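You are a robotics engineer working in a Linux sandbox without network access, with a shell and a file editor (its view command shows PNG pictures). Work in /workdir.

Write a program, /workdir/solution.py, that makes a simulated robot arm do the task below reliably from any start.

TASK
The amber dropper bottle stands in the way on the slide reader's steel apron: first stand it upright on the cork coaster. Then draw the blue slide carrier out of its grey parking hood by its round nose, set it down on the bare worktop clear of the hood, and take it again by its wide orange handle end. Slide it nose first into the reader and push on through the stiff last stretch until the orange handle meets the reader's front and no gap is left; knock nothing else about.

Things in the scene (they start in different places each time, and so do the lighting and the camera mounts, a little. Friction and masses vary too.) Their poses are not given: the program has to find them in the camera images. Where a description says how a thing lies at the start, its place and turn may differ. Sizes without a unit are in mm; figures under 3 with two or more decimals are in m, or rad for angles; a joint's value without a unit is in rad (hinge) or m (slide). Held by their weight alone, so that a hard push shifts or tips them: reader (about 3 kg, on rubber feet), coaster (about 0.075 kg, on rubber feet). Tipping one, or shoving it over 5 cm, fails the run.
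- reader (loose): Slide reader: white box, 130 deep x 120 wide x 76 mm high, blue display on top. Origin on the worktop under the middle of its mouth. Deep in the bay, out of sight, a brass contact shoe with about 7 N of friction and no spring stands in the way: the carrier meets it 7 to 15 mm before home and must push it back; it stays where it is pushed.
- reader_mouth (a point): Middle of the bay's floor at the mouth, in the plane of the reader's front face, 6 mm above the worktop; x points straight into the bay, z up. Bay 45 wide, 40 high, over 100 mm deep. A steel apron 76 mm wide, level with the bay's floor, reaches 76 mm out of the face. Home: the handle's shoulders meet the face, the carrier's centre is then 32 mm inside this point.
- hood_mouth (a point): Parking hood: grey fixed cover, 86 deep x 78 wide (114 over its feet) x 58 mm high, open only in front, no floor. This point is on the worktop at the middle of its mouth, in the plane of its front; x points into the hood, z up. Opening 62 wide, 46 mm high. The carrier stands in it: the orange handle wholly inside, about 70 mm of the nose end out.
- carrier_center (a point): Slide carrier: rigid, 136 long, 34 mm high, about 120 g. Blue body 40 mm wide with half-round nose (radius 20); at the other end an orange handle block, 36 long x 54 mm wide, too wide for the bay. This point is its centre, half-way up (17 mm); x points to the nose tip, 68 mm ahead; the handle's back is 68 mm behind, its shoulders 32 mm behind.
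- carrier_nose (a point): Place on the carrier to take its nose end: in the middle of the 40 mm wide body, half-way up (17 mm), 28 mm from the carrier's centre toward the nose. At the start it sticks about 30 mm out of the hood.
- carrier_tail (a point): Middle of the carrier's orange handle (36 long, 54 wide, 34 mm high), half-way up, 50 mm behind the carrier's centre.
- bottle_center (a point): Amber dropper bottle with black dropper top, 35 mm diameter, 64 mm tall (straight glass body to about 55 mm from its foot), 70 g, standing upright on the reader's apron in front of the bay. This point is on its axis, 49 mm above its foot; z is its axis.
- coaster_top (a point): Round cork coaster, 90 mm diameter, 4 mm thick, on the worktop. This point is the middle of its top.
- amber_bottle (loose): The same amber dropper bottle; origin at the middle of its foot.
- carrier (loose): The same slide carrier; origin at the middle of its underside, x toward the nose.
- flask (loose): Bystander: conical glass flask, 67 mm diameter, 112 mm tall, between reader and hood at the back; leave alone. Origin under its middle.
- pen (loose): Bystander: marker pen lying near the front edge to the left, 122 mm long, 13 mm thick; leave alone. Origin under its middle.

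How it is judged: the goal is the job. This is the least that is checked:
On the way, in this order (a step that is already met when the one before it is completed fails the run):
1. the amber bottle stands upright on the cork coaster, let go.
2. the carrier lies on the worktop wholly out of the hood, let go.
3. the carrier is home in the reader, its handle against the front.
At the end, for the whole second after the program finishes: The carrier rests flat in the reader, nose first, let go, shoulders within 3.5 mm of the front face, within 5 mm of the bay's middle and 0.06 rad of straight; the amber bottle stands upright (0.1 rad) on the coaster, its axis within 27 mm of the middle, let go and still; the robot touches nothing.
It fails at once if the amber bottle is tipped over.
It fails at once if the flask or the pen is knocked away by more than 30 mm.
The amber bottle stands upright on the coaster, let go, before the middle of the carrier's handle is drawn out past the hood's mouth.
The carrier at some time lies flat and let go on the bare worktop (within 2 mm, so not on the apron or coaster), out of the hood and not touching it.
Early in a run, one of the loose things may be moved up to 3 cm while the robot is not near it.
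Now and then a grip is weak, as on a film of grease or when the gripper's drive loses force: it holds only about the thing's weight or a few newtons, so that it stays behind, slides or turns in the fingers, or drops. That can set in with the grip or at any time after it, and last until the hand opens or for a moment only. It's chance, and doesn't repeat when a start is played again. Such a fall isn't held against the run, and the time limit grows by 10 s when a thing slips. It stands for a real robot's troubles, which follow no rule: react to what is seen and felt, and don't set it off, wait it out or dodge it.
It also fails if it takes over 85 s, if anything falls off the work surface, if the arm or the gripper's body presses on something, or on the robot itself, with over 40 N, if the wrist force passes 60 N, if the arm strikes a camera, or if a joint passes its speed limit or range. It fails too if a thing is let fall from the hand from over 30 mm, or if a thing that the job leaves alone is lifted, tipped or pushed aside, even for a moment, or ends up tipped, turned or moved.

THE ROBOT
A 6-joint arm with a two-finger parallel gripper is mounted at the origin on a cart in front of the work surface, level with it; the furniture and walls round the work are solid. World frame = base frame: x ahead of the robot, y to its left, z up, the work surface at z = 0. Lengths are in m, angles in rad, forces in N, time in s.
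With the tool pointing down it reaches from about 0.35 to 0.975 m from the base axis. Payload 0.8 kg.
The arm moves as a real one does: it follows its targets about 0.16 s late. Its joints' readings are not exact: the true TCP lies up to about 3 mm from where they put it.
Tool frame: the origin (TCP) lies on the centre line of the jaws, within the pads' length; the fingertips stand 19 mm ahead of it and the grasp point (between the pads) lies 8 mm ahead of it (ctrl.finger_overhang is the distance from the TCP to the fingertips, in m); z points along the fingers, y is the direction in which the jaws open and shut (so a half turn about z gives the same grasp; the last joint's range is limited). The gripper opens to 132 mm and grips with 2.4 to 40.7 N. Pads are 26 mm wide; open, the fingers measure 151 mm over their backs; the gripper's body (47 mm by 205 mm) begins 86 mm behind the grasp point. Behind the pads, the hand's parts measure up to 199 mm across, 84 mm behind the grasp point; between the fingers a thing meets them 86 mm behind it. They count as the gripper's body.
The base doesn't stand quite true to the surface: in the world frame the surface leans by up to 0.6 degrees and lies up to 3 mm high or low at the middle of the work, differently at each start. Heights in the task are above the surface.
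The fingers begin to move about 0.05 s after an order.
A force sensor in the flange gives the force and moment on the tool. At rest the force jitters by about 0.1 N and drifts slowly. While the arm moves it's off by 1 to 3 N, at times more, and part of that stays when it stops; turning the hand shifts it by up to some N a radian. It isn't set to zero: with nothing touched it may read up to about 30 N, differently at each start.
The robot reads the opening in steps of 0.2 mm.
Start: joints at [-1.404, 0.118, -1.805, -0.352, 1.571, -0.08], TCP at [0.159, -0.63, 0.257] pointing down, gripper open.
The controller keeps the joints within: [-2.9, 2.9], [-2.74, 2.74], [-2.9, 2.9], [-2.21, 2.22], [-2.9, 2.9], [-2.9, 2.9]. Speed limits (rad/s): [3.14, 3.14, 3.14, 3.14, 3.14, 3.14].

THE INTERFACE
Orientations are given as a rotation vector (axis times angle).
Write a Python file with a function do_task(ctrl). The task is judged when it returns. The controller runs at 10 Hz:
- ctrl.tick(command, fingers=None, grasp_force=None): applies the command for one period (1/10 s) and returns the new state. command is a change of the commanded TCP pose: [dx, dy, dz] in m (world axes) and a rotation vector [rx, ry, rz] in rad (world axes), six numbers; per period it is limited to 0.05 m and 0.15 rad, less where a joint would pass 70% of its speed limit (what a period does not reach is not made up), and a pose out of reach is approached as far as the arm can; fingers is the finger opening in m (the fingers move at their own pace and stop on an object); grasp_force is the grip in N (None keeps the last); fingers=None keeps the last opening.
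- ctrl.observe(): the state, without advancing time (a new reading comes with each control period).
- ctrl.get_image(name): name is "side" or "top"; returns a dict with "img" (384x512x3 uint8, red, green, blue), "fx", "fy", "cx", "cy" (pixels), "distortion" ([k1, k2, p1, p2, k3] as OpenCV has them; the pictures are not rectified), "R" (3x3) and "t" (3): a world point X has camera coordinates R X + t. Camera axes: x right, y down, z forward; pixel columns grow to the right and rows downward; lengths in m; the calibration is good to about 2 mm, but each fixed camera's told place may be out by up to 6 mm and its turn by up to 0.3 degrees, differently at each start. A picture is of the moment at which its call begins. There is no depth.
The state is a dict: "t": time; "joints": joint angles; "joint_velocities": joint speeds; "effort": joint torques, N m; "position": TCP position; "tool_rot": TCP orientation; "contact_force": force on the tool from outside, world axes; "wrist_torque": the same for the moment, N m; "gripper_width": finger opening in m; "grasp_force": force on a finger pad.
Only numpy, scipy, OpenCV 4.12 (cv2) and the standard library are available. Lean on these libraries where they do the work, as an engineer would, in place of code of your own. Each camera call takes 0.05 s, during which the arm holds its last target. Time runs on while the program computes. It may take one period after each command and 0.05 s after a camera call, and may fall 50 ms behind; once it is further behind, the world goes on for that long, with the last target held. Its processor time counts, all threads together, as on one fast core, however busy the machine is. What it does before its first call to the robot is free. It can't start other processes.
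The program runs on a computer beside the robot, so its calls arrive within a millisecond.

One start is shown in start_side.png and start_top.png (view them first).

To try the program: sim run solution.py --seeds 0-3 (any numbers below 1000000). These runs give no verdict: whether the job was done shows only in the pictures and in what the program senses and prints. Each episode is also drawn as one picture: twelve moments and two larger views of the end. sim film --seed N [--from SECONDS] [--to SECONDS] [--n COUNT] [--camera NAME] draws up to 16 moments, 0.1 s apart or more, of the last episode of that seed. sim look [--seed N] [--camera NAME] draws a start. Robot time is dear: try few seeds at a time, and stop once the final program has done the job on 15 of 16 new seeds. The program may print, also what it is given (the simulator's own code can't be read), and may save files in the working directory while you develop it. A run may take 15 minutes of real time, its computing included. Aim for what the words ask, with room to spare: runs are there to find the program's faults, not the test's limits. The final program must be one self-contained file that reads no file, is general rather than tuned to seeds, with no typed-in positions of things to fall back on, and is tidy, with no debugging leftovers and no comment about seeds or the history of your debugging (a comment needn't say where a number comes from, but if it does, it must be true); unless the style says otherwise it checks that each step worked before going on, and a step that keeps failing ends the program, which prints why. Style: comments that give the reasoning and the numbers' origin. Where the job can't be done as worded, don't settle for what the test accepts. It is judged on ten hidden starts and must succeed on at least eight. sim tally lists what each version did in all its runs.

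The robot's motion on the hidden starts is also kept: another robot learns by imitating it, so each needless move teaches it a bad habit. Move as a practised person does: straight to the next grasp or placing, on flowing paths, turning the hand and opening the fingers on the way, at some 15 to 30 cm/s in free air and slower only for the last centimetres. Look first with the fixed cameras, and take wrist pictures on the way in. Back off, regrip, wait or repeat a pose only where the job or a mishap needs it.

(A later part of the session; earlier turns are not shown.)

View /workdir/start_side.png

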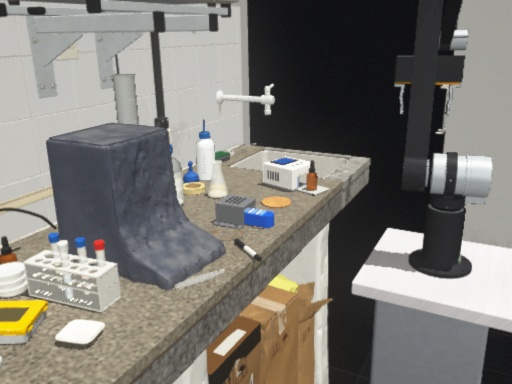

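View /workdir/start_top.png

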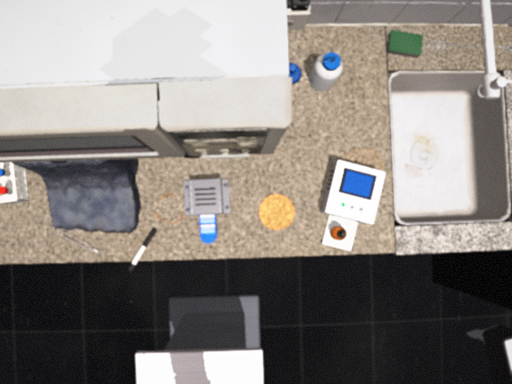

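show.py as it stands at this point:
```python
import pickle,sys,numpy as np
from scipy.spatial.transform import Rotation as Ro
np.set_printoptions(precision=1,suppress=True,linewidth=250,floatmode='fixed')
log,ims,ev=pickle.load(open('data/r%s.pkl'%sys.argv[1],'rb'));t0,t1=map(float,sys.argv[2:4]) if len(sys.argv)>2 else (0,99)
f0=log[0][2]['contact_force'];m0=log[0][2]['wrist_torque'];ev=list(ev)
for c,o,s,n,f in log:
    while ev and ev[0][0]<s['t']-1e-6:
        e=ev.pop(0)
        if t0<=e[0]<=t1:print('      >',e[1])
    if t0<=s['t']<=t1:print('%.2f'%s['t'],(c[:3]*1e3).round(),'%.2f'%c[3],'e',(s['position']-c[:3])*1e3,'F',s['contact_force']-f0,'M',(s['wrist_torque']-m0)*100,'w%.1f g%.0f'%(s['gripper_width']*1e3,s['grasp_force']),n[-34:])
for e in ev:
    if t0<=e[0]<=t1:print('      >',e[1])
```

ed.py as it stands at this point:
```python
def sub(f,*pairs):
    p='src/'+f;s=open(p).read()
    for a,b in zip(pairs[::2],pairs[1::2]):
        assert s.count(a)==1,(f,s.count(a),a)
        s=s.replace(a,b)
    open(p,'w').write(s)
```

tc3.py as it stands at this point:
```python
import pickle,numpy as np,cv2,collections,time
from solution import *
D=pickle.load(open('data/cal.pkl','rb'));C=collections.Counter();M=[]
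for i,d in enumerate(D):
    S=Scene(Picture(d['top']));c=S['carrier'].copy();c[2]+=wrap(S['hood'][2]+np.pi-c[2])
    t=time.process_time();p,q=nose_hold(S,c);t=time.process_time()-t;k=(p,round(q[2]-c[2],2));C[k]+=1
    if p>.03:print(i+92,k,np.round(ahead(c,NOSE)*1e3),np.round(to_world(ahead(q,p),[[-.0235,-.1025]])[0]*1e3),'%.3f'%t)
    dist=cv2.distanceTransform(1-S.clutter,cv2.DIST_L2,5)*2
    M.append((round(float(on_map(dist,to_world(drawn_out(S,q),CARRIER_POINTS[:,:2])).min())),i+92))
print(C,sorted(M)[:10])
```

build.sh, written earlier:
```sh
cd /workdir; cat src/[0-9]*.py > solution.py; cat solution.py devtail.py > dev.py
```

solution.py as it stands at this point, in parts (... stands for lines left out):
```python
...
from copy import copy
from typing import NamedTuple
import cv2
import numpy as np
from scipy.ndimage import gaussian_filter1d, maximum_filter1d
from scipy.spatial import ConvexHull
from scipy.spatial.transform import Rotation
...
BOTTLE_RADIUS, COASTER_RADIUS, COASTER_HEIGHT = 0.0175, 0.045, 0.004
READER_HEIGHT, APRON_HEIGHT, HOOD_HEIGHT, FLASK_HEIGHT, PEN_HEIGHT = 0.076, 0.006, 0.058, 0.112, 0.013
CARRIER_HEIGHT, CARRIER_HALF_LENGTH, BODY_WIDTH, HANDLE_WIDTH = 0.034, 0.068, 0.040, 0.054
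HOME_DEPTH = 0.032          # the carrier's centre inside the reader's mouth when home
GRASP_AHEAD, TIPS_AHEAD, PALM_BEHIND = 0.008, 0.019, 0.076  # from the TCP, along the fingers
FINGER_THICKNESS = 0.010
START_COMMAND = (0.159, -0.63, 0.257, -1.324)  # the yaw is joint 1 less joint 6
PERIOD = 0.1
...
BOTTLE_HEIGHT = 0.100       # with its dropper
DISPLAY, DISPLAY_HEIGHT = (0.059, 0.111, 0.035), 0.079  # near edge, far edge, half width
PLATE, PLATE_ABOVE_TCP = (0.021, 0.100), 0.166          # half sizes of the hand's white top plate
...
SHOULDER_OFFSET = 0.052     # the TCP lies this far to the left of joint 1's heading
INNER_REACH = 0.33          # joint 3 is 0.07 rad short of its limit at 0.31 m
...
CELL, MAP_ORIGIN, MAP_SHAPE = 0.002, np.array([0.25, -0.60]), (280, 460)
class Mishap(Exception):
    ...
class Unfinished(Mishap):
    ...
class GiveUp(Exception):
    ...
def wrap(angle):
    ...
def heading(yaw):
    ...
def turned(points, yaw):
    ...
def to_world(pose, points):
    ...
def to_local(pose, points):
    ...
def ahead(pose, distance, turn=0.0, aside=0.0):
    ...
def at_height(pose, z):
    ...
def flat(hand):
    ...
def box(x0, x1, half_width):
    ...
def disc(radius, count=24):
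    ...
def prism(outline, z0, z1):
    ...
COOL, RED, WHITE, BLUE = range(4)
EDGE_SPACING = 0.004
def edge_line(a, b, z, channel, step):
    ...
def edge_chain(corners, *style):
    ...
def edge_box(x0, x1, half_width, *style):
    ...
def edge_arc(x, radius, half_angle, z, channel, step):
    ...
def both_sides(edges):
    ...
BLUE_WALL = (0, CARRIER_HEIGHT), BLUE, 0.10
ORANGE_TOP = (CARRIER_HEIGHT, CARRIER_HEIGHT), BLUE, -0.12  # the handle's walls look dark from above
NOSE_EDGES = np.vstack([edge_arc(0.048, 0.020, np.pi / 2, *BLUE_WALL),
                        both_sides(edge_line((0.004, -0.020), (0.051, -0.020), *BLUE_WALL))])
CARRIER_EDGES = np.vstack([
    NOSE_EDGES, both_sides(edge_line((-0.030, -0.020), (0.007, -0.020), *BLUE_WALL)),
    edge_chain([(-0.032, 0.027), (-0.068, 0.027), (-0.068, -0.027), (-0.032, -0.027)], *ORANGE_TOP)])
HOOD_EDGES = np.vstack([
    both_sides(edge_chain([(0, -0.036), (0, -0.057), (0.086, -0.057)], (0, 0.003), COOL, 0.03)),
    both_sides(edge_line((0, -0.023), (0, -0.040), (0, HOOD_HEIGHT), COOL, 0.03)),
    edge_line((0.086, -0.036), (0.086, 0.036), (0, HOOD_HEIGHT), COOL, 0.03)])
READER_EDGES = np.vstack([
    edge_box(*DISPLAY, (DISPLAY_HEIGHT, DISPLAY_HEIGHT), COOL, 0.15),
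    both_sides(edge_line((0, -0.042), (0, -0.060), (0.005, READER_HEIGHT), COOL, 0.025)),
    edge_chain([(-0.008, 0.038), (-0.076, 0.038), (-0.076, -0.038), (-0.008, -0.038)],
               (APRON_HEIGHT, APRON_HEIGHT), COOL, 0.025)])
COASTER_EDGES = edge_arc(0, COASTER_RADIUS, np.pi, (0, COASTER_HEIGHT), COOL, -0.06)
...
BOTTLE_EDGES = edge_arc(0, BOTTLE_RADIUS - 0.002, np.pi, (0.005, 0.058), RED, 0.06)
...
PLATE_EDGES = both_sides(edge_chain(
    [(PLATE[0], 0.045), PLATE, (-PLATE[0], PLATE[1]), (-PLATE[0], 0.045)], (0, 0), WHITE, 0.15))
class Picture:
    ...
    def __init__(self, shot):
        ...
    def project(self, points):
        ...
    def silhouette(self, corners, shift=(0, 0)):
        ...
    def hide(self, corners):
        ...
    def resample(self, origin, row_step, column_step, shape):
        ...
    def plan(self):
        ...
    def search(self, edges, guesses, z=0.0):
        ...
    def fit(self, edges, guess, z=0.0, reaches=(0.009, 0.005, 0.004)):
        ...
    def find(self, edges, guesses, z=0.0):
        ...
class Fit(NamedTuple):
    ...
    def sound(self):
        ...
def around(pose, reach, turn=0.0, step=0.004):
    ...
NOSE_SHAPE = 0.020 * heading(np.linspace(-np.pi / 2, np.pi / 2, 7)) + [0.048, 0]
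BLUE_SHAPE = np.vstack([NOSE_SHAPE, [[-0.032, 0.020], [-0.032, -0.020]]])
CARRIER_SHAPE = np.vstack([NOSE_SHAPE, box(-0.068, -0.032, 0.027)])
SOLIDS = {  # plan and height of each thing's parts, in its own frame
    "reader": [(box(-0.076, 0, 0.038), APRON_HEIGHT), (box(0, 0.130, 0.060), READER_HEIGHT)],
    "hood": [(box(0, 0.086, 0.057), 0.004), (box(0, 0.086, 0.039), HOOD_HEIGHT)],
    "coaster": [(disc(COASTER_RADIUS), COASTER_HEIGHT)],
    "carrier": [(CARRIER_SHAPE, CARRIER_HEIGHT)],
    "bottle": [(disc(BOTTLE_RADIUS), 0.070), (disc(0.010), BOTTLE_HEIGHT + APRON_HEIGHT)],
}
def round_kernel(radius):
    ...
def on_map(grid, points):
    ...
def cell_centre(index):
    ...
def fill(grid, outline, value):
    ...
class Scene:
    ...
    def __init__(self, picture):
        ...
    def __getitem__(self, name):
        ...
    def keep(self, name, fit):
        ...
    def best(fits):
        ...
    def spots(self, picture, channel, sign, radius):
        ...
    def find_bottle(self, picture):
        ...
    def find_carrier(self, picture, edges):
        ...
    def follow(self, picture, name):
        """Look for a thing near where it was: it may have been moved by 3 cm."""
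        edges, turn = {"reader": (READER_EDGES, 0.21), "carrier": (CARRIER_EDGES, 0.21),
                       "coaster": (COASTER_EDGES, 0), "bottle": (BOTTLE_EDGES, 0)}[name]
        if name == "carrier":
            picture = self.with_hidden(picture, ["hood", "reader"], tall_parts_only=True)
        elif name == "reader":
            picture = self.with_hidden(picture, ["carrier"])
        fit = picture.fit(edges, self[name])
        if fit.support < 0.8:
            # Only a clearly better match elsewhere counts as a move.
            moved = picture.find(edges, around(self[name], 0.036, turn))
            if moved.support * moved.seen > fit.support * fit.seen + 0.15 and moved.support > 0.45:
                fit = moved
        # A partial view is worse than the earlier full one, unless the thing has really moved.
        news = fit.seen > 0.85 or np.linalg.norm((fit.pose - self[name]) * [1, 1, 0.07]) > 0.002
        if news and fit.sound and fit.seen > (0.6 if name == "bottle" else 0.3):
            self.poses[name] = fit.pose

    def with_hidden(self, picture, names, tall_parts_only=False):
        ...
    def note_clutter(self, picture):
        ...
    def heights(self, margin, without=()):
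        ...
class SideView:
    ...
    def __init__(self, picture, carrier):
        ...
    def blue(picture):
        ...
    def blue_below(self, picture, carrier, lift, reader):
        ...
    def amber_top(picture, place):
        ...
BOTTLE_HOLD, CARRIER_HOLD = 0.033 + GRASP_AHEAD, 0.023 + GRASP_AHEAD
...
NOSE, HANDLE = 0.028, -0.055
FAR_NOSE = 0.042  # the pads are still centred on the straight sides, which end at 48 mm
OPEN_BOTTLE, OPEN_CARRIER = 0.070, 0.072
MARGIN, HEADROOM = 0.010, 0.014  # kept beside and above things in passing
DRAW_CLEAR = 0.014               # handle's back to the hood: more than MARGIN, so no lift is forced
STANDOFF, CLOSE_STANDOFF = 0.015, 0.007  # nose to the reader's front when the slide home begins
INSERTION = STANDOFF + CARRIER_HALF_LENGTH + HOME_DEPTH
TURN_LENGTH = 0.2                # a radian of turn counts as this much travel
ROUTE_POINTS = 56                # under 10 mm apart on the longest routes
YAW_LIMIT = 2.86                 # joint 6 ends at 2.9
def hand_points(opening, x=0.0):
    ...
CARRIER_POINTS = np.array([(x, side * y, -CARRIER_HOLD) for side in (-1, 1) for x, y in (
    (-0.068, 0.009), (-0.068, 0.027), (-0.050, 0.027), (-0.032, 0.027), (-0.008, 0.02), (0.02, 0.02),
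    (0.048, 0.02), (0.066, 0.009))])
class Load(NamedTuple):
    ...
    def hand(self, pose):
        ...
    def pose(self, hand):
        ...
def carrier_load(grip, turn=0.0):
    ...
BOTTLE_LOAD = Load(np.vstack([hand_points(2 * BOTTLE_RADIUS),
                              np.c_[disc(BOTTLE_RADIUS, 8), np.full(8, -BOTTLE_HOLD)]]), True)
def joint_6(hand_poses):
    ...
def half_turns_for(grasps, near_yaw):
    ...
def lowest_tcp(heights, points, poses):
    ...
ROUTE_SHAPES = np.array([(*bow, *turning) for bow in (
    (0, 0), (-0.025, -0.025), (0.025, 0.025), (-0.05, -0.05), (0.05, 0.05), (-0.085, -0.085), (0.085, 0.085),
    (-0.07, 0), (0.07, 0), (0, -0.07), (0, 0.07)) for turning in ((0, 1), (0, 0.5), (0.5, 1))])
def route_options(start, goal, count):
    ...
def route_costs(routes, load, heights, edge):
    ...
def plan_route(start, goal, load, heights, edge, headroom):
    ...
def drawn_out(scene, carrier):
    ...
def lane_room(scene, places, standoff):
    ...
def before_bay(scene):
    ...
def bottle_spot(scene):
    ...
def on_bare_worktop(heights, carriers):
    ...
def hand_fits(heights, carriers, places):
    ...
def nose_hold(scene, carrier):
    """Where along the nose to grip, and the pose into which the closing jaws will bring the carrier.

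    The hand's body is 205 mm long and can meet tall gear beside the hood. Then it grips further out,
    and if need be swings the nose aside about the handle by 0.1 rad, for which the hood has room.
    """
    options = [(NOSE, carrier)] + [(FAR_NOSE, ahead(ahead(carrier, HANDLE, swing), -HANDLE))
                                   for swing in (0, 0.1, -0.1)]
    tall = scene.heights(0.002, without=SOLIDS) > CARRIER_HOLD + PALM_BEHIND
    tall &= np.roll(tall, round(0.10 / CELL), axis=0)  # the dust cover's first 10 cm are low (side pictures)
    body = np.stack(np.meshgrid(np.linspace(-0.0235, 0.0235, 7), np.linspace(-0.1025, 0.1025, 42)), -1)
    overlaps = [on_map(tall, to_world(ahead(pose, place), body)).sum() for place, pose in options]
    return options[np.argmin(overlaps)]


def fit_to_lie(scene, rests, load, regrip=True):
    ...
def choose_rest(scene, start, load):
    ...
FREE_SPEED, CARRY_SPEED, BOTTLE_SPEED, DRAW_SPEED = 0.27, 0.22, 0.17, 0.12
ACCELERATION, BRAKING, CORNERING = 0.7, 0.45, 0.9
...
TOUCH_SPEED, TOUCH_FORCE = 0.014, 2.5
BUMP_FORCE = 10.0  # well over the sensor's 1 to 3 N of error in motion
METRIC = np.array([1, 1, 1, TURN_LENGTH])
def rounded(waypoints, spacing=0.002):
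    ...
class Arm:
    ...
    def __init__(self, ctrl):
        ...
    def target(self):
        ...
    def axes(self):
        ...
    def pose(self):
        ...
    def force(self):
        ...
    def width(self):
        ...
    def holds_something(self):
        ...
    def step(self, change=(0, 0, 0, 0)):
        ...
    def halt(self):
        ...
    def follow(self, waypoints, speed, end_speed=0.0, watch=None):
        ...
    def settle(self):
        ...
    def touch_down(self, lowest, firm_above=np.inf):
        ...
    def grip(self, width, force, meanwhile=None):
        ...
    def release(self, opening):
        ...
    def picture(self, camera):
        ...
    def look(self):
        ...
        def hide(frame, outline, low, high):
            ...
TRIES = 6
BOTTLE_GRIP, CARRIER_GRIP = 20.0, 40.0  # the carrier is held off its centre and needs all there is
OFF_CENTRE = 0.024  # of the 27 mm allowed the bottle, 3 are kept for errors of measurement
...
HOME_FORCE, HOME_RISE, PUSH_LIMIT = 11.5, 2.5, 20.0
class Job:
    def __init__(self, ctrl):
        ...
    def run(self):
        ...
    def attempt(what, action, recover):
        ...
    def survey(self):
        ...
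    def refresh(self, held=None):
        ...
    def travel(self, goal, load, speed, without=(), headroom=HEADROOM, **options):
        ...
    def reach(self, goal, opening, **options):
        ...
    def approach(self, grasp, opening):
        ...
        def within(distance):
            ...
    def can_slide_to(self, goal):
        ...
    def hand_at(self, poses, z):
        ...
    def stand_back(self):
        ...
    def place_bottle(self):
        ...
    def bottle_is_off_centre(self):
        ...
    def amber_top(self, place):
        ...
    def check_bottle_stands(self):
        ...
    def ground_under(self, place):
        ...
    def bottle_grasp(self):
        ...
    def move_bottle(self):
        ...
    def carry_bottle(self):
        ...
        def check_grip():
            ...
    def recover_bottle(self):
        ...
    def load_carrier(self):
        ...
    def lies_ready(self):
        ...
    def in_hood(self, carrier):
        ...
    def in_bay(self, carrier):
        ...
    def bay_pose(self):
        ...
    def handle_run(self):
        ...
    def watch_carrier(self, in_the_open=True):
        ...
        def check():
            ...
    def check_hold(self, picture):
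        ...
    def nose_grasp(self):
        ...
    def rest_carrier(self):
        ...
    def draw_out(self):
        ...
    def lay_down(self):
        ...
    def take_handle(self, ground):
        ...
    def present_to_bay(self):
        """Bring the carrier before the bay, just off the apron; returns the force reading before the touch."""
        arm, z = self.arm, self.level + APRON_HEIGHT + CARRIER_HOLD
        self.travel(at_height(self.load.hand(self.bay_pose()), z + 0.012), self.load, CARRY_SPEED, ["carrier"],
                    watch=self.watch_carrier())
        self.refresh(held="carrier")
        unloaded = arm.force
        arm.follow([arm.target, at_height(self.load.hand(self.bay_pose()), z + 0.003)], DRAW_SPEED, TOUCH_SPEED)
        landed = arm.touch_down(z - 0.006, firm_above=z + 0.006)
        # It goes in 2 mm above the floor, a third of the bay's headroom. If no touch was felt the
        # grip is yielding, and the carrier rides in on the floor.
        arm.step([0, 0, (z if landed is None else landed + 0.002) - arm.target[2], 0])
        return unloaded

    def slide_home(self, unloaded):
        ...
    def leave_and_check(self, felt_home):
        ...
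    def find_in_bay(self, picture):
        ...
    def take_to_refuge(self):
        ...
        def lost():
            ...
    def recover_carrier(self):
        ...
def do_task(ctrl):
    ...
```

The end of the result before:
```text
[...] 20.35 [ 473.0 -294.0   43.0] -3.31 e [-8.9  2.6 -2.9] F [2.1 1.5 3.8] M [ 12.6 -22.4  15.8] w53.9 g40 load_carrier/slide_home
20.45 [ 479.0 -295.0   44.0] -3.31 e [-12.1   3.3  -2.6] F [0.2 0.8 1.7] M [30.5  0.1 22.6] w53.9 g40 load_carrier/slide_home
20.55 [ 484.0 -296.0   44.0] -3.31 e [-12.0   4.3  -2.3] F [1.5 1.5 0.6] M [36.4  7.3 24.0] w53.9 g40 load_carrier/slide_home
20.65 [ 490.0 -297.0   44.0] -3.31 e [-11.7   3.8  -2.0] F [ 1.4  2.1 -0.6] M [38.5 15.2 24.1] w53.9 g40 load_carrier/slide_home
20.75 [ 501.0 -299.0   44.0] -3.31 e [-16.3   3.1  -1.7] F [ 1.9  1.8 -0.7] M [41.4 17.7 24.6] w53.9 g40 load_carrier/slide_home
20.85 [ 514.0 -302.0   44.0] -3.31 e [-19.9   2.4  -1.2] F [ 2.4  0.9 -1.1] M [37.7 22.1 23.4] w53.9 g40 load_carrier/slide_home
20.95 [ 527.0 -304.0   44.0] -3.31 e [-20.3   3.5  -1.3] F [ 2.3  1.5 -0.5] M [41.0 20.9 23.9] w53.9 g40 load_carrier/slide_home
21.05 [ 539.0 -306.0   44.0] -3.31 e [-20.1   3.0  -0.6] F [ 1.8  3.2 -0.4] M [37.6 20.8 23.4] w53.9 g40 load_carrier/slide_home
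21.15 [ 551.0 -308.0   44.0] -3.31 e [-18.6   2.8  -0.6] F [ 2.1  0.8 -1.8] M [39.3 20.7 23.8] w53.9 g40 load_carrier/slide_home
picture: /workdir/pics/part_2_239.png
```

```bash
cd /workdir && python3 show.py 1014 0 13 | grep "BOTTLE\|COASTER\|touch_down [0-9]\|release$" | cut -c1-110; python3 show.py 8109 0 40 | grep READER | cut -c1-100
```

View /workdir/pics/part_2_239.png

```text
      > fit ['COASTER_EDGES'] [ 471.7 -279.8    0. ] d[-0.3  0.2  0. ] sup 1.00 seen 1.00
      > fit ['COASTER_EDGES'] [ 614.2 -342.8    0. ] d[4.2 7.2 0. ] sup 0.06 seen 1.00
      > fit ['BOTTLE_EDGES'] [ 580.2 -331.8   -0. ] d[-1.8  2.2 -0. ] sup 1.00 seen 1.00
      > fit ['BOTTLE_EDGES'] [ 494.1 -292.3   -0. ] d[-3.9  1.7 -0. ] sup 0.21 seen 1.00
      > fit ['COASTER_EDGES'] [ 471.6 -279.8    0. ] d[-0.1 -0.   0. ] sup 0.98 seen 0.67
      > fit ['BOTTLE_EDGES'] [ 580.  -331.6    0. ] d[-0.2  0.2  0. ] sup 1.00 seen 1.00
      > fit ['COASTER_EDGES'] [ 471.7 -279.8    0. ] d[0. 0. 0.] sup 0.00 seen 0.00
      > fit ['COASTER_EDGES'] [ 473.  -280.2    0. ] d[-2.7 -0.4  0. ] sup 1.00 seen 0.01
      > fit ['COASTER_EDGES'] [ 471.2 -279.3    0. ] d[-0.5  0.5  0. ] sup 1.00 seen 0.14
      > touch_down 44.4
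6.65 [ 465.0 -265.0   44.0] -0.03 e [ 0.4 -0.6 -0.5] F [-0.9 -1.4  0.4] M [ 1.7 -1.8 -6.9] w38.3 g0 move_bottl
6.75 [ 465.0 -265.0   44.0] -0.03 e [-0.3 -0.3 -1.0] F [-0.9 -0.9 -0.4] M [ 3.4 -0.2 -5.9] w56.2 g0 move_bottl
6.85 [ 465.0 -265.0   44.0] -0.03 e [-0.4 -0.3 -1.1] F [-1.1 -1.5  0.4] M [ 2.8 -0.9 -6.1] w68.2 g0 move_bottl
      > fit ['COASTER_EDGES'] [ 471.3 -279.9    0. ] d[-0.4 -0.1  0. ] sup 1.00 seen 0.23
      > fit ['COASTER_EDGES'] [ 462.9 -294.5    0. ] d[ -8.7 -14.7   0. ] sup 1.00 seen 0.70
      > fit ['BOTTLE_EDGES'] [ 461.2 -263.7  -39.3] d[0. 0. 0.] sup 0.00 seen 0.00
      > fit ['BOTTLE_EDGES'] [ 492.7 -286.9  -39.3] d[-0.5 -3.2  0. ] sup 0.58 seen 0.50
      > fit ['COASTER_EDGES'] [ 462.9 -294.9    0. ] d[-0.1 -0.4 -0. ] sup 0.97 seen 1.00
      > fit ['BOTTLE_EDGES'] [ 462.5 -264.   -39.3] d[ 1.3 -0.3 -0. ] sup 0.83 seen 1.00
      > fit ['COASTER_EDGES'] [ 463.  -294.8    0. ] d[0.1 0.1 0. ] sup 1.00 seen 0.69
      > fit ['BOTTLE_EDGES'] [ 462.5 -264.   -39.3] d[0. 0. 0.] sup 0.00 seen 0.00
      > fit ['BOTTLE_EDGES'] [ 489.6 -279.5  -39.3] d[ 3.2 -3.5  0. ] sup 0.45 seen 0.46
      > fit ['COASTER_EDGES'] [ 463.1 -295.3    0. ] d[ 0.3 -0.5  0. ] sup 1.00 seen 0.11
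      > fit ['READER_EDGES'] [ 588.6 -323.3 -165.4] d[  0.4   2.6 -25.4] sup 0.93 seen 1.00
      > fit ['READER_EDGES'] [ 588.6 -323.3 -165.2] d[ 0.1 -0.   0.2] sup 0.93 seen 0.94
      > fit ['READER_EDGES'] [ 588.7 -322.5 -174.3] d[ 0.1  0.8 -9. ] sup 1.00 seen 0.51
      > fit ['READER_EDGES'] [ 588.6 -323.3 -165.9] d[-0.  -0.  -0.7] sup 0.93 seen 1.00
      > fit ['READER_EDGES'] [ 588.6 -323.3 -164.9] d[ 0.  -0.   1.1] sup 0.93 seen 1.00
      > fit ['READER_EDGES'] [ 588.6 -323.3 -165.7] d[-0.   0.  -0.8] sup 0.93 seen 1.00
      > fit ['READER_EDGES'] [ 588.6 -323.3 -165.7] d[ 0.1  0.  -0. ] sup 0.93 seen 1.00
      > fit ['READER_EDGES'] [ 588.6 -323.3 -165.6] d[-0.   0.   0.1] sup 0.93 seen 1.00
      > fit ['READER_EDGES'] [ 588.9 -321.5 -184.5] d[  0.3   1.8 -18.9] sup 0.88 seen 0.79
      > fit ['READER_EDGES'] [ 588.7 -323.3 -165.4] d[-0.2 -1.9 19.1] sup 0.92 seen 0.84
```

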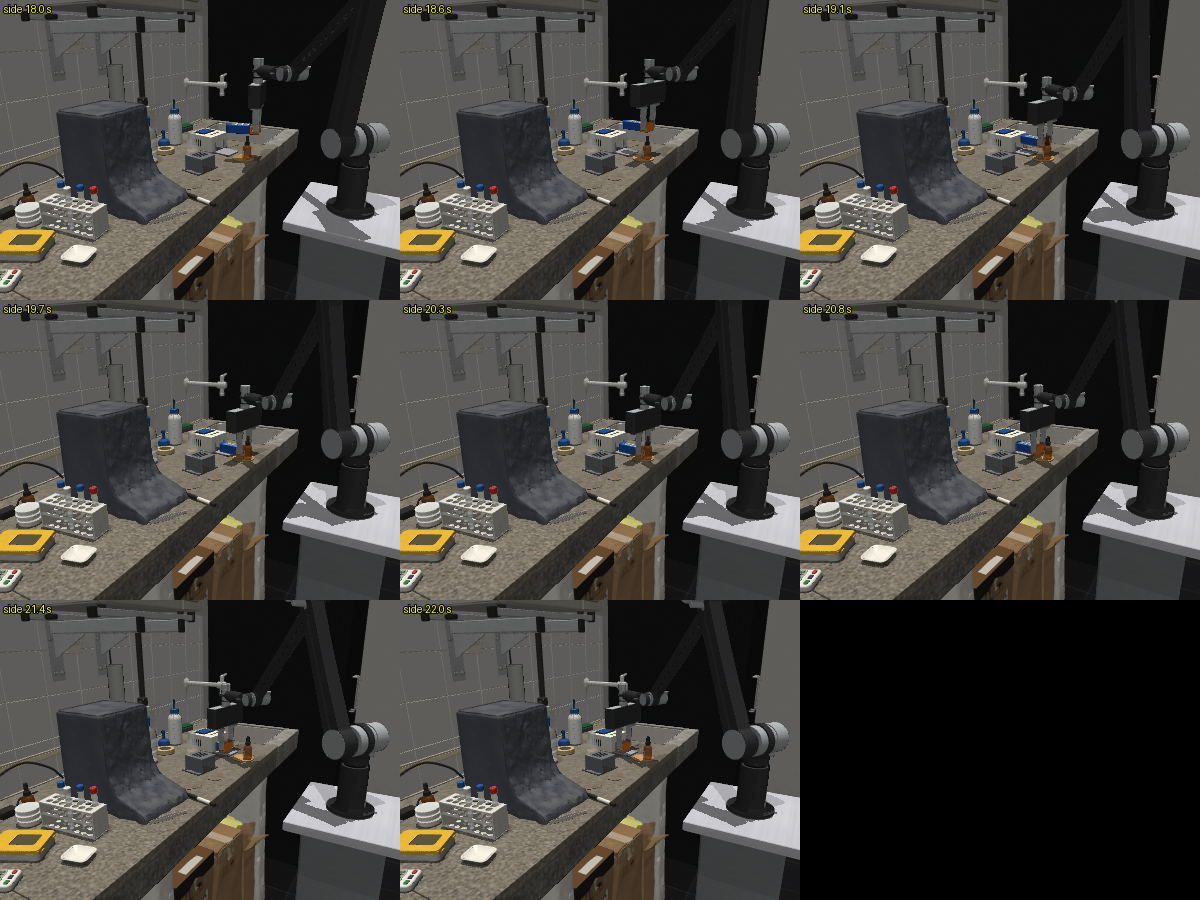

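```bash
cd /workdir && python3 - <<'E'
from ed import sub
sub('2_scene.py','''            if moved.support * moved.seen > fit.support * fit.seen + 0.15 and moved.support > 0.45:
''','''            # Parts of the coaster's rim matched up to 0.3 of the bottle's outline.
            least = max(fit.support * fit.seen + 0.15, 0.55 if name == "bottle" else 0)
            if moved.support * moved.seen > least and moved.support > 0.45:
''','[1, 1, 0.07]) > 0.002','[1, 1, 0.07]) > 0.003')
sub('5_job.py','''        self.travel(at_height(self.load.hand(self.bay_pose()), z + 0.012), self.load, CARRY_SPEED, ["carrier"],
                    watch=self.watch_carrier())
        self.refresh(held="carrier")
        unloaded = arm.force
        arm.follow([arm.target, at_height(self.load.hand(self.bay_pose()), z + 0.003)], DRAW_SPEED, TOUCH_SPEED)
''','''        bay, watch = self.bay_pose(), self.watch_carrier()
        # The last look is from just above the apron, or from over the bottle if that crowds the place.
        clear = lowest_tcp(self.scene.heights(MARGIN, without=["carrier"]), self.load.points, bay)
        self.travel(at_height(self.load.hand(bay), self.level + clear + 0.012), self.load, CARRY_SPEED, ["carrier"],
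                    watch=watch)
        if clear > z + 0.02:
            arm.settle()
        self.refresh(held="carrier")
        unloaded = arm.force
        arm.follow([arm.target, at_height(self.load.hand(self.bay_pose()), z + 0.003)], DRAW_SPEED, TOUCH_SPEED, watch)
''')
E
sh build.sh; python3 -m pyflakes solution.py; awk 'length>120{print FILENAME": "FNR}' solution.py; python3 - <<'E'
import re
s=open('/workdir/solution.py').read()
names=set(re.findall(r'\b[A-Z][A-Z_]{2,}\b',s))|set(re.findall(r'def (\w+)',s))
print([n for n in names if len(re.findall(r'\b'+n+r'\b',s))<2])
E
cat src/5_job.py | sed -n 205,480p
```

```text
['INTER_CUBIC', 'do_task', 'MORPH_ELLIPSE', 'MORPH_OPEN', '__getitem__', 'MORPH_CLOSE', 'INTER_LINEAR', 'TM_CCORR']
        self.stand_back()
        fit = scene.find_bottle(arm.look())
        if fit.support < 0.6:
            raise GiveUp("the bottle is not to be seen standing")
        scene.poses["bottle"] = fit.pose
        self.refresh()

    # ---- the carrier

    def load_carrier(self):
        """Carry on from wherever the carrier lies: after a slip that can be anywhere on its way."""
        if not self.lies_ready():
            self.rest_carrier()
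        entered = self.in_bay(self.scene["carrier"])
        unloaded = self.take_handle(APRON_HEIGHT if entered else 0)
        if not entered:
            unloaded = self.present_to_bay()
        self.leave_and_check(felt_home=self.slide_home(unloaded))

    def lies_ready(self):
        """Whether the carrier has had its rest on the worktop and can now be taken by the handle."""
        carrier, heights = self.scene["carrier"], self.scene.heights(0.002, without=["carrier"])
        self.rested |= bool(on_bare_worktop(heights, carrier))
        return self.rested and (self.in_bay(carrier) or (
            lowest_tcp(heights, hand_points(OPEN_CARRIER, HANDLE), carrier) < CARRIER_HOLD
            and half_turns_for(self.handle_run(), 0) is not None))

    def in_hood(self, carrier):
        hood = self.scene["hood"]
        x, y = to_local(hood, carrier[:2])
        return x > -CARRIER_HALF_LENGTH - DRAW_CLEAR - 0.004 and abs(y) < 0.02 and abs(wrap(carrier[2] - hood[2])) > 2.9

    def in_bay(self, carrier):
        reader = self.scene["reader"]
        x, y = to_local(reader, carrier[:2])
        return x > 0.008 - CARRIER_HALF_LENGTH and abs(y) < 0.015 and abs(wrap(carrier[2] - reader[2])) < 0.3

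    def bay_pose(self):
        """The pose before the bay, by the shorter turn from where the carrier points."""
        carrier, bay = self.scene["carrier"], before_bay(self.scene)
        return np.array([*bay[:2], carrier[2] + wrap(bay[2] - carrier[2])])

    def handle_run(self):
        """The grasp poses from taking the handle to pushing it home."""
        bay = self.bay_pose()
        return np.array([ahead(self.scene["carrier"], HANDLE), ahead(bay, HANDLE), ahead(bay, HANDLE + INSERTION)])

    def watch_carrier(self, in_the_open=True):
        """A watch for a move, that raises a mishap if the hold on the carrier is failing."""
        arm, side, width, next_look = self.arm, self.side, self.arm.width, 0.0

        def check():
            nonlocal next_look
            # The width changes if the carrier leaves the pads or twists between them.
            if abs(arm.width - width) > 0.004:
                arm.halt()
                raise Mishap("the carrier slipped from the fingers")
            if arm.weak_for:  # held off its centre, it swings down in the briefest weakness
                raise Mishap("the grip on the carrier has gone weak")
            # A greasy grip keeps its force and width, and shows only in the carrier's sagging.
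            lift = arm.pose[2] - CARRIER_HOLD - self.level
            if in_the_open and side.aligned and self.sags < 2 and lift > 0.012 and arm.state["t"] > next_look:
                next_look = arm.state["t"] + 0.7
                if side.blue_below(arm.picture("side"), self.load.pose(arm.pose), lift, self.scene["reader"]) > 12:
                    self.sags += 1
                    raise Mishap("the carrier sags in the fingers")
        return check

    def check_hold(self, picture):
        """Find the carrier by its free end, which the hand doesn't hide, and so measure the hold."""
        arm, load, scene = self.arm, self.load, self.scene
        expected = load.pose(arm.pose)
        picture = scene.with_hidden(picture, ["hood", "reader"], tall_parts_only=True)
        guesses = np.array([ahead(expected, d) for d in sorted(np.arange(-0.04, 0.041, 0.002), key=abs)])
        fit = picture.find(CARRIER_EDGES, guesses, max(arm.pose[2] - CARRIER_HOLD - self.level, 0))
        if fit.seen > 0.2 and fit.support < 0.5:
            raise Mishap("the carrier is not where the fingers had it")
        if fit.sound:
            free_end = -0.05 * np.sign(load.grip)
            slid, aside = to_local(expected, ahead(fit.pose, free_end)[:2]) - [free_end, 0]
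            self.load = load._replace(grip=load.grip - slid, aside=load.aside - aside)
            scene.poses["carrier"] = fit.pose
            if arm.holds_something and abs(slid) > 0.008:
                raise Mishap("the carrier has slid in the fingers")

    def nose_grasp(self):
        carrier = self.scene["carrier"].copy()
        if self.in_hood(carrier):  # the jaws square the carrier to themselves, so they are squared to the hood
            carrier[2] += wrap(self.scene["hood"][2] + np.pi - carrier[2])
        self.nose_place, carrier = nose_hold(self.scene, carrier)
        return self.hand_at([ahead(carrier, self.nose_place)], self.level + CARRIER_HOLD)

    def rest_carrier(self):
        """Draw the carrier out by its nose and set it down on the worktop."""
        arm, scene = self.arm, self.scene
        self.approach(self.nose_grasp, OPEN_CARRIER)
        self.refresh()
        if self.bottle_is_off_centre():  # it has to be in place before the carrier comes out
            self.place_bottle()
            self.approach(self.nose_grasp, OPEN_CARRIER)
        load = carrier_load(self.nose_place, np.pi * round((arm.target[3] - scene["carrier"][2]) / np.pi))
        carrier = load.pose(arm.target)
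        parked = self.in_hood(carrier)
        start = drawn_out(scene, carrier) if parked else carrier
        self.rest = arm.grip(BODY_WIDTH, CARRIER_GRIP, meanwhile=lambda: choose_rest(scene, start, load))
        self.load = load
        if parked:
            self.draw_out()
            if not len(fit_to_lie(scene, self.rest[None], load)):  # something has been moved
                self.rest = choose_rest(scene, start, load)
        self.travel(at_height(self.load.hand(self.rest), self.level + CARRIER_HOLD + 0.005), self.load,
                    CARRY_SPEED, ["carrier"], end_speed=TOUCH_SPEED, watch=self.watch_carrier())
        self.lay_down()
        if not self.lies_ready():
            raise Unfinished("the carrier doesn't lie clear on the worktop")

    def draw_out(self):
        arm, watch = self.arm, self.watch_carrier(in_the_open=False)
        # Half of the hood's 12 mm of headroom takes the carrier over the coaster's rim.
        raised = arm.target + [0, 0, 0.006, 0]
        for _ in range(2):
            carrier = self.load.pose(arm.target)
            way = at_height(drawn_out(self.scene, carrier) - carrier, 0)
            if np.linalg.norm(way) < 0.004:
                break
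            arm.follow([arm.target, raised, raised + way], DRAW_SPEED, watch=watch)
            self.refresh(held="carrier")
            raised = arm.target

    def lay_down(self):
        """Lower the carrier on to the worktop, let go and see how it lies."""
        arm, z = self.arm, self.level + CARRIER_HOLD
        # The worktop's lean and the arm's errors change its height by up to about 4 mm on the way.
        landed = arm.touch_down(z - 0.005, firm_above=z + 0.004)
        if landed is not None and landed < z + 0.004:
            self.level = landed - CARRIER_HOLD
        arm.release(OPEN_CARRIER)
        self.refresh(held="carrier")
        self.load = None

    def take_handle(self, ground):
        """Grip the handle; returns the force sensor's reading with nothing touched."""
        arm = self.arm
        self.approach(lambda: self.hand_at(self.handle_run(), self.level + ground + CARRIER_HOLD), OPEN_CARRIER)
        unloaded = arm.force
        arm.grip(HANDLE_WIDTH, CARRIER_GRIP)
        self.load = carrier_load(HANDLE, arm.target[3] - self.scene["carrier"][2])
        return unloaded

    def present_to_bay(self):
        """Bring the carrier before the bay, just off the apron; returns the force reading before the touch."""
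        arm, z = self.arm, self.level + APRON_HEIGHT + CARRIER_HOLD
        bay, watch = self.bay_pose(), self.watch_carrier()
        # The last look is from just above the apron, or from over the bottle if that crowds the place.
        clear = lowest_tcp(self.scene.heights(MARGIN, without=["carrier"]), self.load.points, bay)
        self.travel(at_height(self.load.hand(bay), self.level + clear + 0.012), self.load, CARRY_SPEED, ["carrier"],
                    watch=watch)
        if clear > z + 0.02:
            arm.settle()
        self.refresh(held="carrier")
        unloaded = arm.force
        arm.follow([arm.target, at_height(self.load.hand(self.bay_pose()), z + 0.003)], DRAW_SPEED, TOUCH_SPEED, watch)
        landed = arm.touch_down(z - 0.006, firm_above=z + 0.006)
        # It goes in 2 mm above the floor, a third of the bay's headroom. If no touch was felt the
        # grip is yielding, and the carrier rides in on the floor.
        arm.step([0, 0, (z if landed is None else landed + 0.002) - arm.target[2], 0])
        return unloaded

    def slide_home(self, unloaded):
        """Feed the carrier along the bay, yielding sideways and up; says whether the stop was felt."""
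        arm, reader, width = self.arm, self.scene["reader"], self.arm.width
        inward, sideways = (np.array([*heading(reader[2] + a), 0]) for a in (0, np.pi / 2))
        speed, shoe = 0.0, []
        for _ in range(60):
            force, carrier = arm.force - unloaded, self.load.pose(arm.pose)
            push, to_go = -force @ inward, HOME_DEPTH - to_local(reader, carrier[:2])[0]
            if push > 4:
                shoe.append(push)
            home = to_go < 0.004 and len(shoe) > 1 and push > max(HOME_FORCE, np.median(shoe) + HOME_RISE)
            stuck = len(shoe) > 2 and min(shoe[-3:]) > 0.75 * PUSH_LIMIT
            # A weak grip is kept until the carrier is far enough in to lie flat by itself.
            slipping = abs(arm.width - width) > 0.004 or (arm.weak_for > 2 and to_go < 0.08)
            if home or stuck or slipping or to_go < -0.003:
                break  # the look afterwards tells whether it needs another push
            # Gently until the nose is well in the mouth, and from where it may meet the shoe.
            limit = 0.06 if to_go > 0.095 else np.clip((to_go - 0.016) * 3.5, 0.028, 0.13)
            speed = min(speed + 0.05, limit, 0.04 * (1 - push / PUSH_LIMIT) if push > 4 else np.inf)
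            # Give way to what exceeds the sensor's error; more so upwards, as the push dips the soft wrist.
            across = np.array([force @ sideways, force[2]])
            give = np.clip([0.00012, 0.0002] * (across - np.clip(across, -1.5, 1.5)), -0.001, 0.001)
            twist = np.clip(wrap(reader[2] - self.load.pose(arm.target)[2]), -0.02, 0.02)
            arm.step([*(speed * PERIOD * inward + give[0] * sideways + [0, 0, give[1]]), twist])
        # The wrist is wound up like a spring: take the push off before the fingers open.
        arm.halt()
        arm.step([*(-0.0002 * max(push, 0) * inward), 0])
        return home

    def leave_and_check(self, felt_home):
        """Let go, draw back, and measure the gap between shoulders and front."""
        arm, scene = self.arm, self.scene
        arm.release(OPEN_CARRIER + 0.006)
        back = at_height([*(-0.1 * heading(scene["reader"][2])), 0], 0.1)  # ends above the bottle
        arm.follow([arm.target, arm.target + back * [0.3, 0.3, 0.5, 0], arm.target + back], FREE_SPEED)
        arm.settle()
        scene.poses["carrier"] = ahead(scene["reader"], HOME_DEPTH)
        self.find_in_bay(self.refresh())
        self.load = None
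        gap = HOME_DEPTH - to_local(scene["reader"], scene["carrier"][:2])[0]
        # A pixel is over 2 mm here: handles pushed to a hard stop measured from -1.6 to 2.2 mm.
        if gap > (0.003 if felt_home else 0.001):
            raise Unfinished(f"a gap of {gap * 1000:.1f} mm is left")
        print(f"The carrier is home (gap seen: {gap * 1000:.1f} mm).")

    def find_in_bay(self, picture):
        scene = self.scene
        guesses = np.array([ahead(scene["reader"], d) for d in np.arange(HOME_DEPTH, -0.08, -0.002)])
        fit = scene.with_hidden(picture, ["reader"], tall_parts_only=True).find(CARRIER_EDGES, guesses, APRON_HEIGHT)
        if fit.support < 0.7 or fit.seen < 0.1:
            raise Mishap("the carrier is not to be seen in the bay")
        scene.poses["carrier"] = fit.pose

    def take_to_refuge(self):
        """Bring a failing hold to the nearest place where the carrier will lie flat and not fall."""
        arm, scene, load = self.arm, self.scene, self.load
        held = load.pose(arm.target + 0.15 * arm.velocity)  # about where the hand can stop
        z = min(arm.target[2], self.level + CARRIER_HOLD + 0.008)

        def lost():
            return not arm.holds_something

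        if self.in_hood(held):
            goal = ahead(held, -max(scene.edge + 0.022 - held[0], 0))
            arm.follow([arm.target, at_height(load.hand(goal), z)], DRAW_SPEED, watch=lost)
        else:
            near = fit_to_lie(scene, around(held, 0.08, 0.35, 0.01), load, regrip=False)
            self.travel(at_height(load.hand(near[0] if len(near) else self.rest), z), load, CARRY_SPEED, ["carrier"],
                        headroom=0.005, end_speed=TOUCH_SPEED, watch=lost)
        if lost():
            arm.halt()

    def recover_carrier(self):
        """Lay down a carrier that is still between the pads; else withdraw and look for it."""
        arm, scene = self.arm, self.scene
        if self.load and arm.holds_something:
            try:
                self.take_to_refuge()
            except Mishap as mishap:
                print(f"On the way to a safe place: {mishap}.")
        if self.load and arm.holds_something:
            try:
                return self.lay_down()
            except Mishap as mishap:
                print(f"On laying it down: {mishap}.")
        if self.load:
            scene.poses["carrier"], self.load = self.load.pose(arm.pose), None
        arm.release(OPEN_CARRIER + 0.004)
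        self.stand_back()
        picture = arm.look()
        scene.follow(picture, "reader")
        try:
            self.find_in_bay(picture)
        except Mishap:
            fit = scene.find_carrier(scene.with_hidden(picture, ["hood"], tall_parts_only=True), CARRIER_EDGES)
            if fit.support < 0.55:
                raise GiveUp("the carrier is not to be seen lying flat") from None
            scene.poses["carrier"] = fit.pose
        self.refresh()


def do_task(ctrl):
    try:
        Job(ctrl).run()
    except GiveUp as reason:
        print(f"Stopping: {reason}.")
```

```bash
cd /workdir && python3 - <<'E'
from ed import sub
sub('3_plan.py','''    options = [(NOSE, carrier)] + [(FAR_NOSE, ahead(ahead(carrier, HANDLE, swing), -HANDLE))
                                   for swing in (0, 0.1, -0.1)]
''','''    # The pads' centre stays 25 mm from the hood's front even if the carrier has been pushed further in.
    usual = np.clip(to_local(scene["hood"], carrier[:2])[0] + 0.025, NOSE, FAR_NOSE)
    options = [(usual, carrier)] + [(FAR_NOSE, ahead(ahead(carrier, HANDLE, swing), -HANDLE))
                                    for swing in (0, 0.1, -0.1)]
''')
E
sh build.sh; python3 tc3.py | tail -1 | cut -c1-600; sed -n 1,60p solution.py >/dev/null; sim run solution.py --seeds 20-23
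cat > ends.py <<'E'
import sys,glob,os,cv2,numpy as np
T=[]
for s in sys.argv[1:]:
    f=max(glob.glob('pics/film_*_%s.png'%s),key=os.path.getmtime);im=cv2.imread(f)
    o=np.vstack([im[800:1010,130:480],im[810:990,800:1150]]);o=cv2.resize(o,None,fx=1.4,fy=1.4,interpolation=cv2.INTER_CUBIC)
    T.append(cv2.putText(o,s,(5,25),0,.9,(0,255,0),2))
while len(T)%4:T.append(T[0]*0)
cv2.imwrite('T.png',np.vstack([np.hstack(T[i:i+4]) for i in range(0,len(T),4)]))
E
python3 ends.py 20 21 22 23
```

View /workdir/T.png

```text
Counter({(np.float64(0.028), np.float64(0.0)): 122, (0.042, np.float64(0.1)): 4, (np.float64(0.028247313129558756), np.float64(0.0)): 1, (np.float64(0.028676489616374642), np.float64(0.0)): 1, (np.float64(0.02931625908560504), np.float64(0.0)): 1, (np.float64(0.028001858356284277), np.float64(0.0)): 1, (np.float64(0.02903770618521012), np.float64(0.0)): 1, (np.float64(0.02810502537242764), np.float64(0.0)): 1, (np.float64(0.029162688156425528), np.float64(0.0)): 1, (np.float64(0.02903359153136979), np.float64(0.0)): 1, (np.float64(0.029464927243717035), np.float64(0.0)): 1, (np.float64(0.02805
seed 20: ran (25.75 s)
  peaks (forces smoothed over 0.04 s; joint_speed as a share of its limit): {'wrist_N': 14.29, 'joint_speed': 0.33}
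  printed:
    Trying to load the carrier into the reader: the grip on the carrier has gone weak.
    The carrier is home (gap seen: 0.0 mm).
seed 21: ran (17.15 s)
  peaks (forces smoothed over 0.04 s; joint_speed as a share of its limit): {'wrist_N': 6.4, 'joint_speed': 0.21}
  printed:
    Trying to stand the bottle on the coaster: the fingers closed to 0 mm, not 35.
    Stopping: the bottle is not to be seen standing.
seed 22: ran (27.35 s)
  peaks (forces smoothed over 0.04 s; joint_speed as a share of its limit): {'wrist_N': 15.48, 'joint_speed': 0.35}
  printed:
    Trying to load the carrier into the reader: the grip on the carrier has gone weak.
    The carrier is home (gap seen: -1.1 mm).
seed 23: ran (27.25 s)
  peaks (forces smoothed over 0.04 s; joint_speed as a share of its limit): {'wrist_N': 15.62, 'joint_speed': 0.46}
  printed:
    The carrier is home (gap seen: 1.2 mm).
seed 20 drawn, picture: /workdir/pics/film_47_20.png
seed 21 drawn, picture: /workdir/pics/film_47_21.png
seed 22 drawn, picture: /workdir/pics/film_47_22.png
seed 23 drawn, picture: /workdir/pics/film_47_23.png
4 run
```

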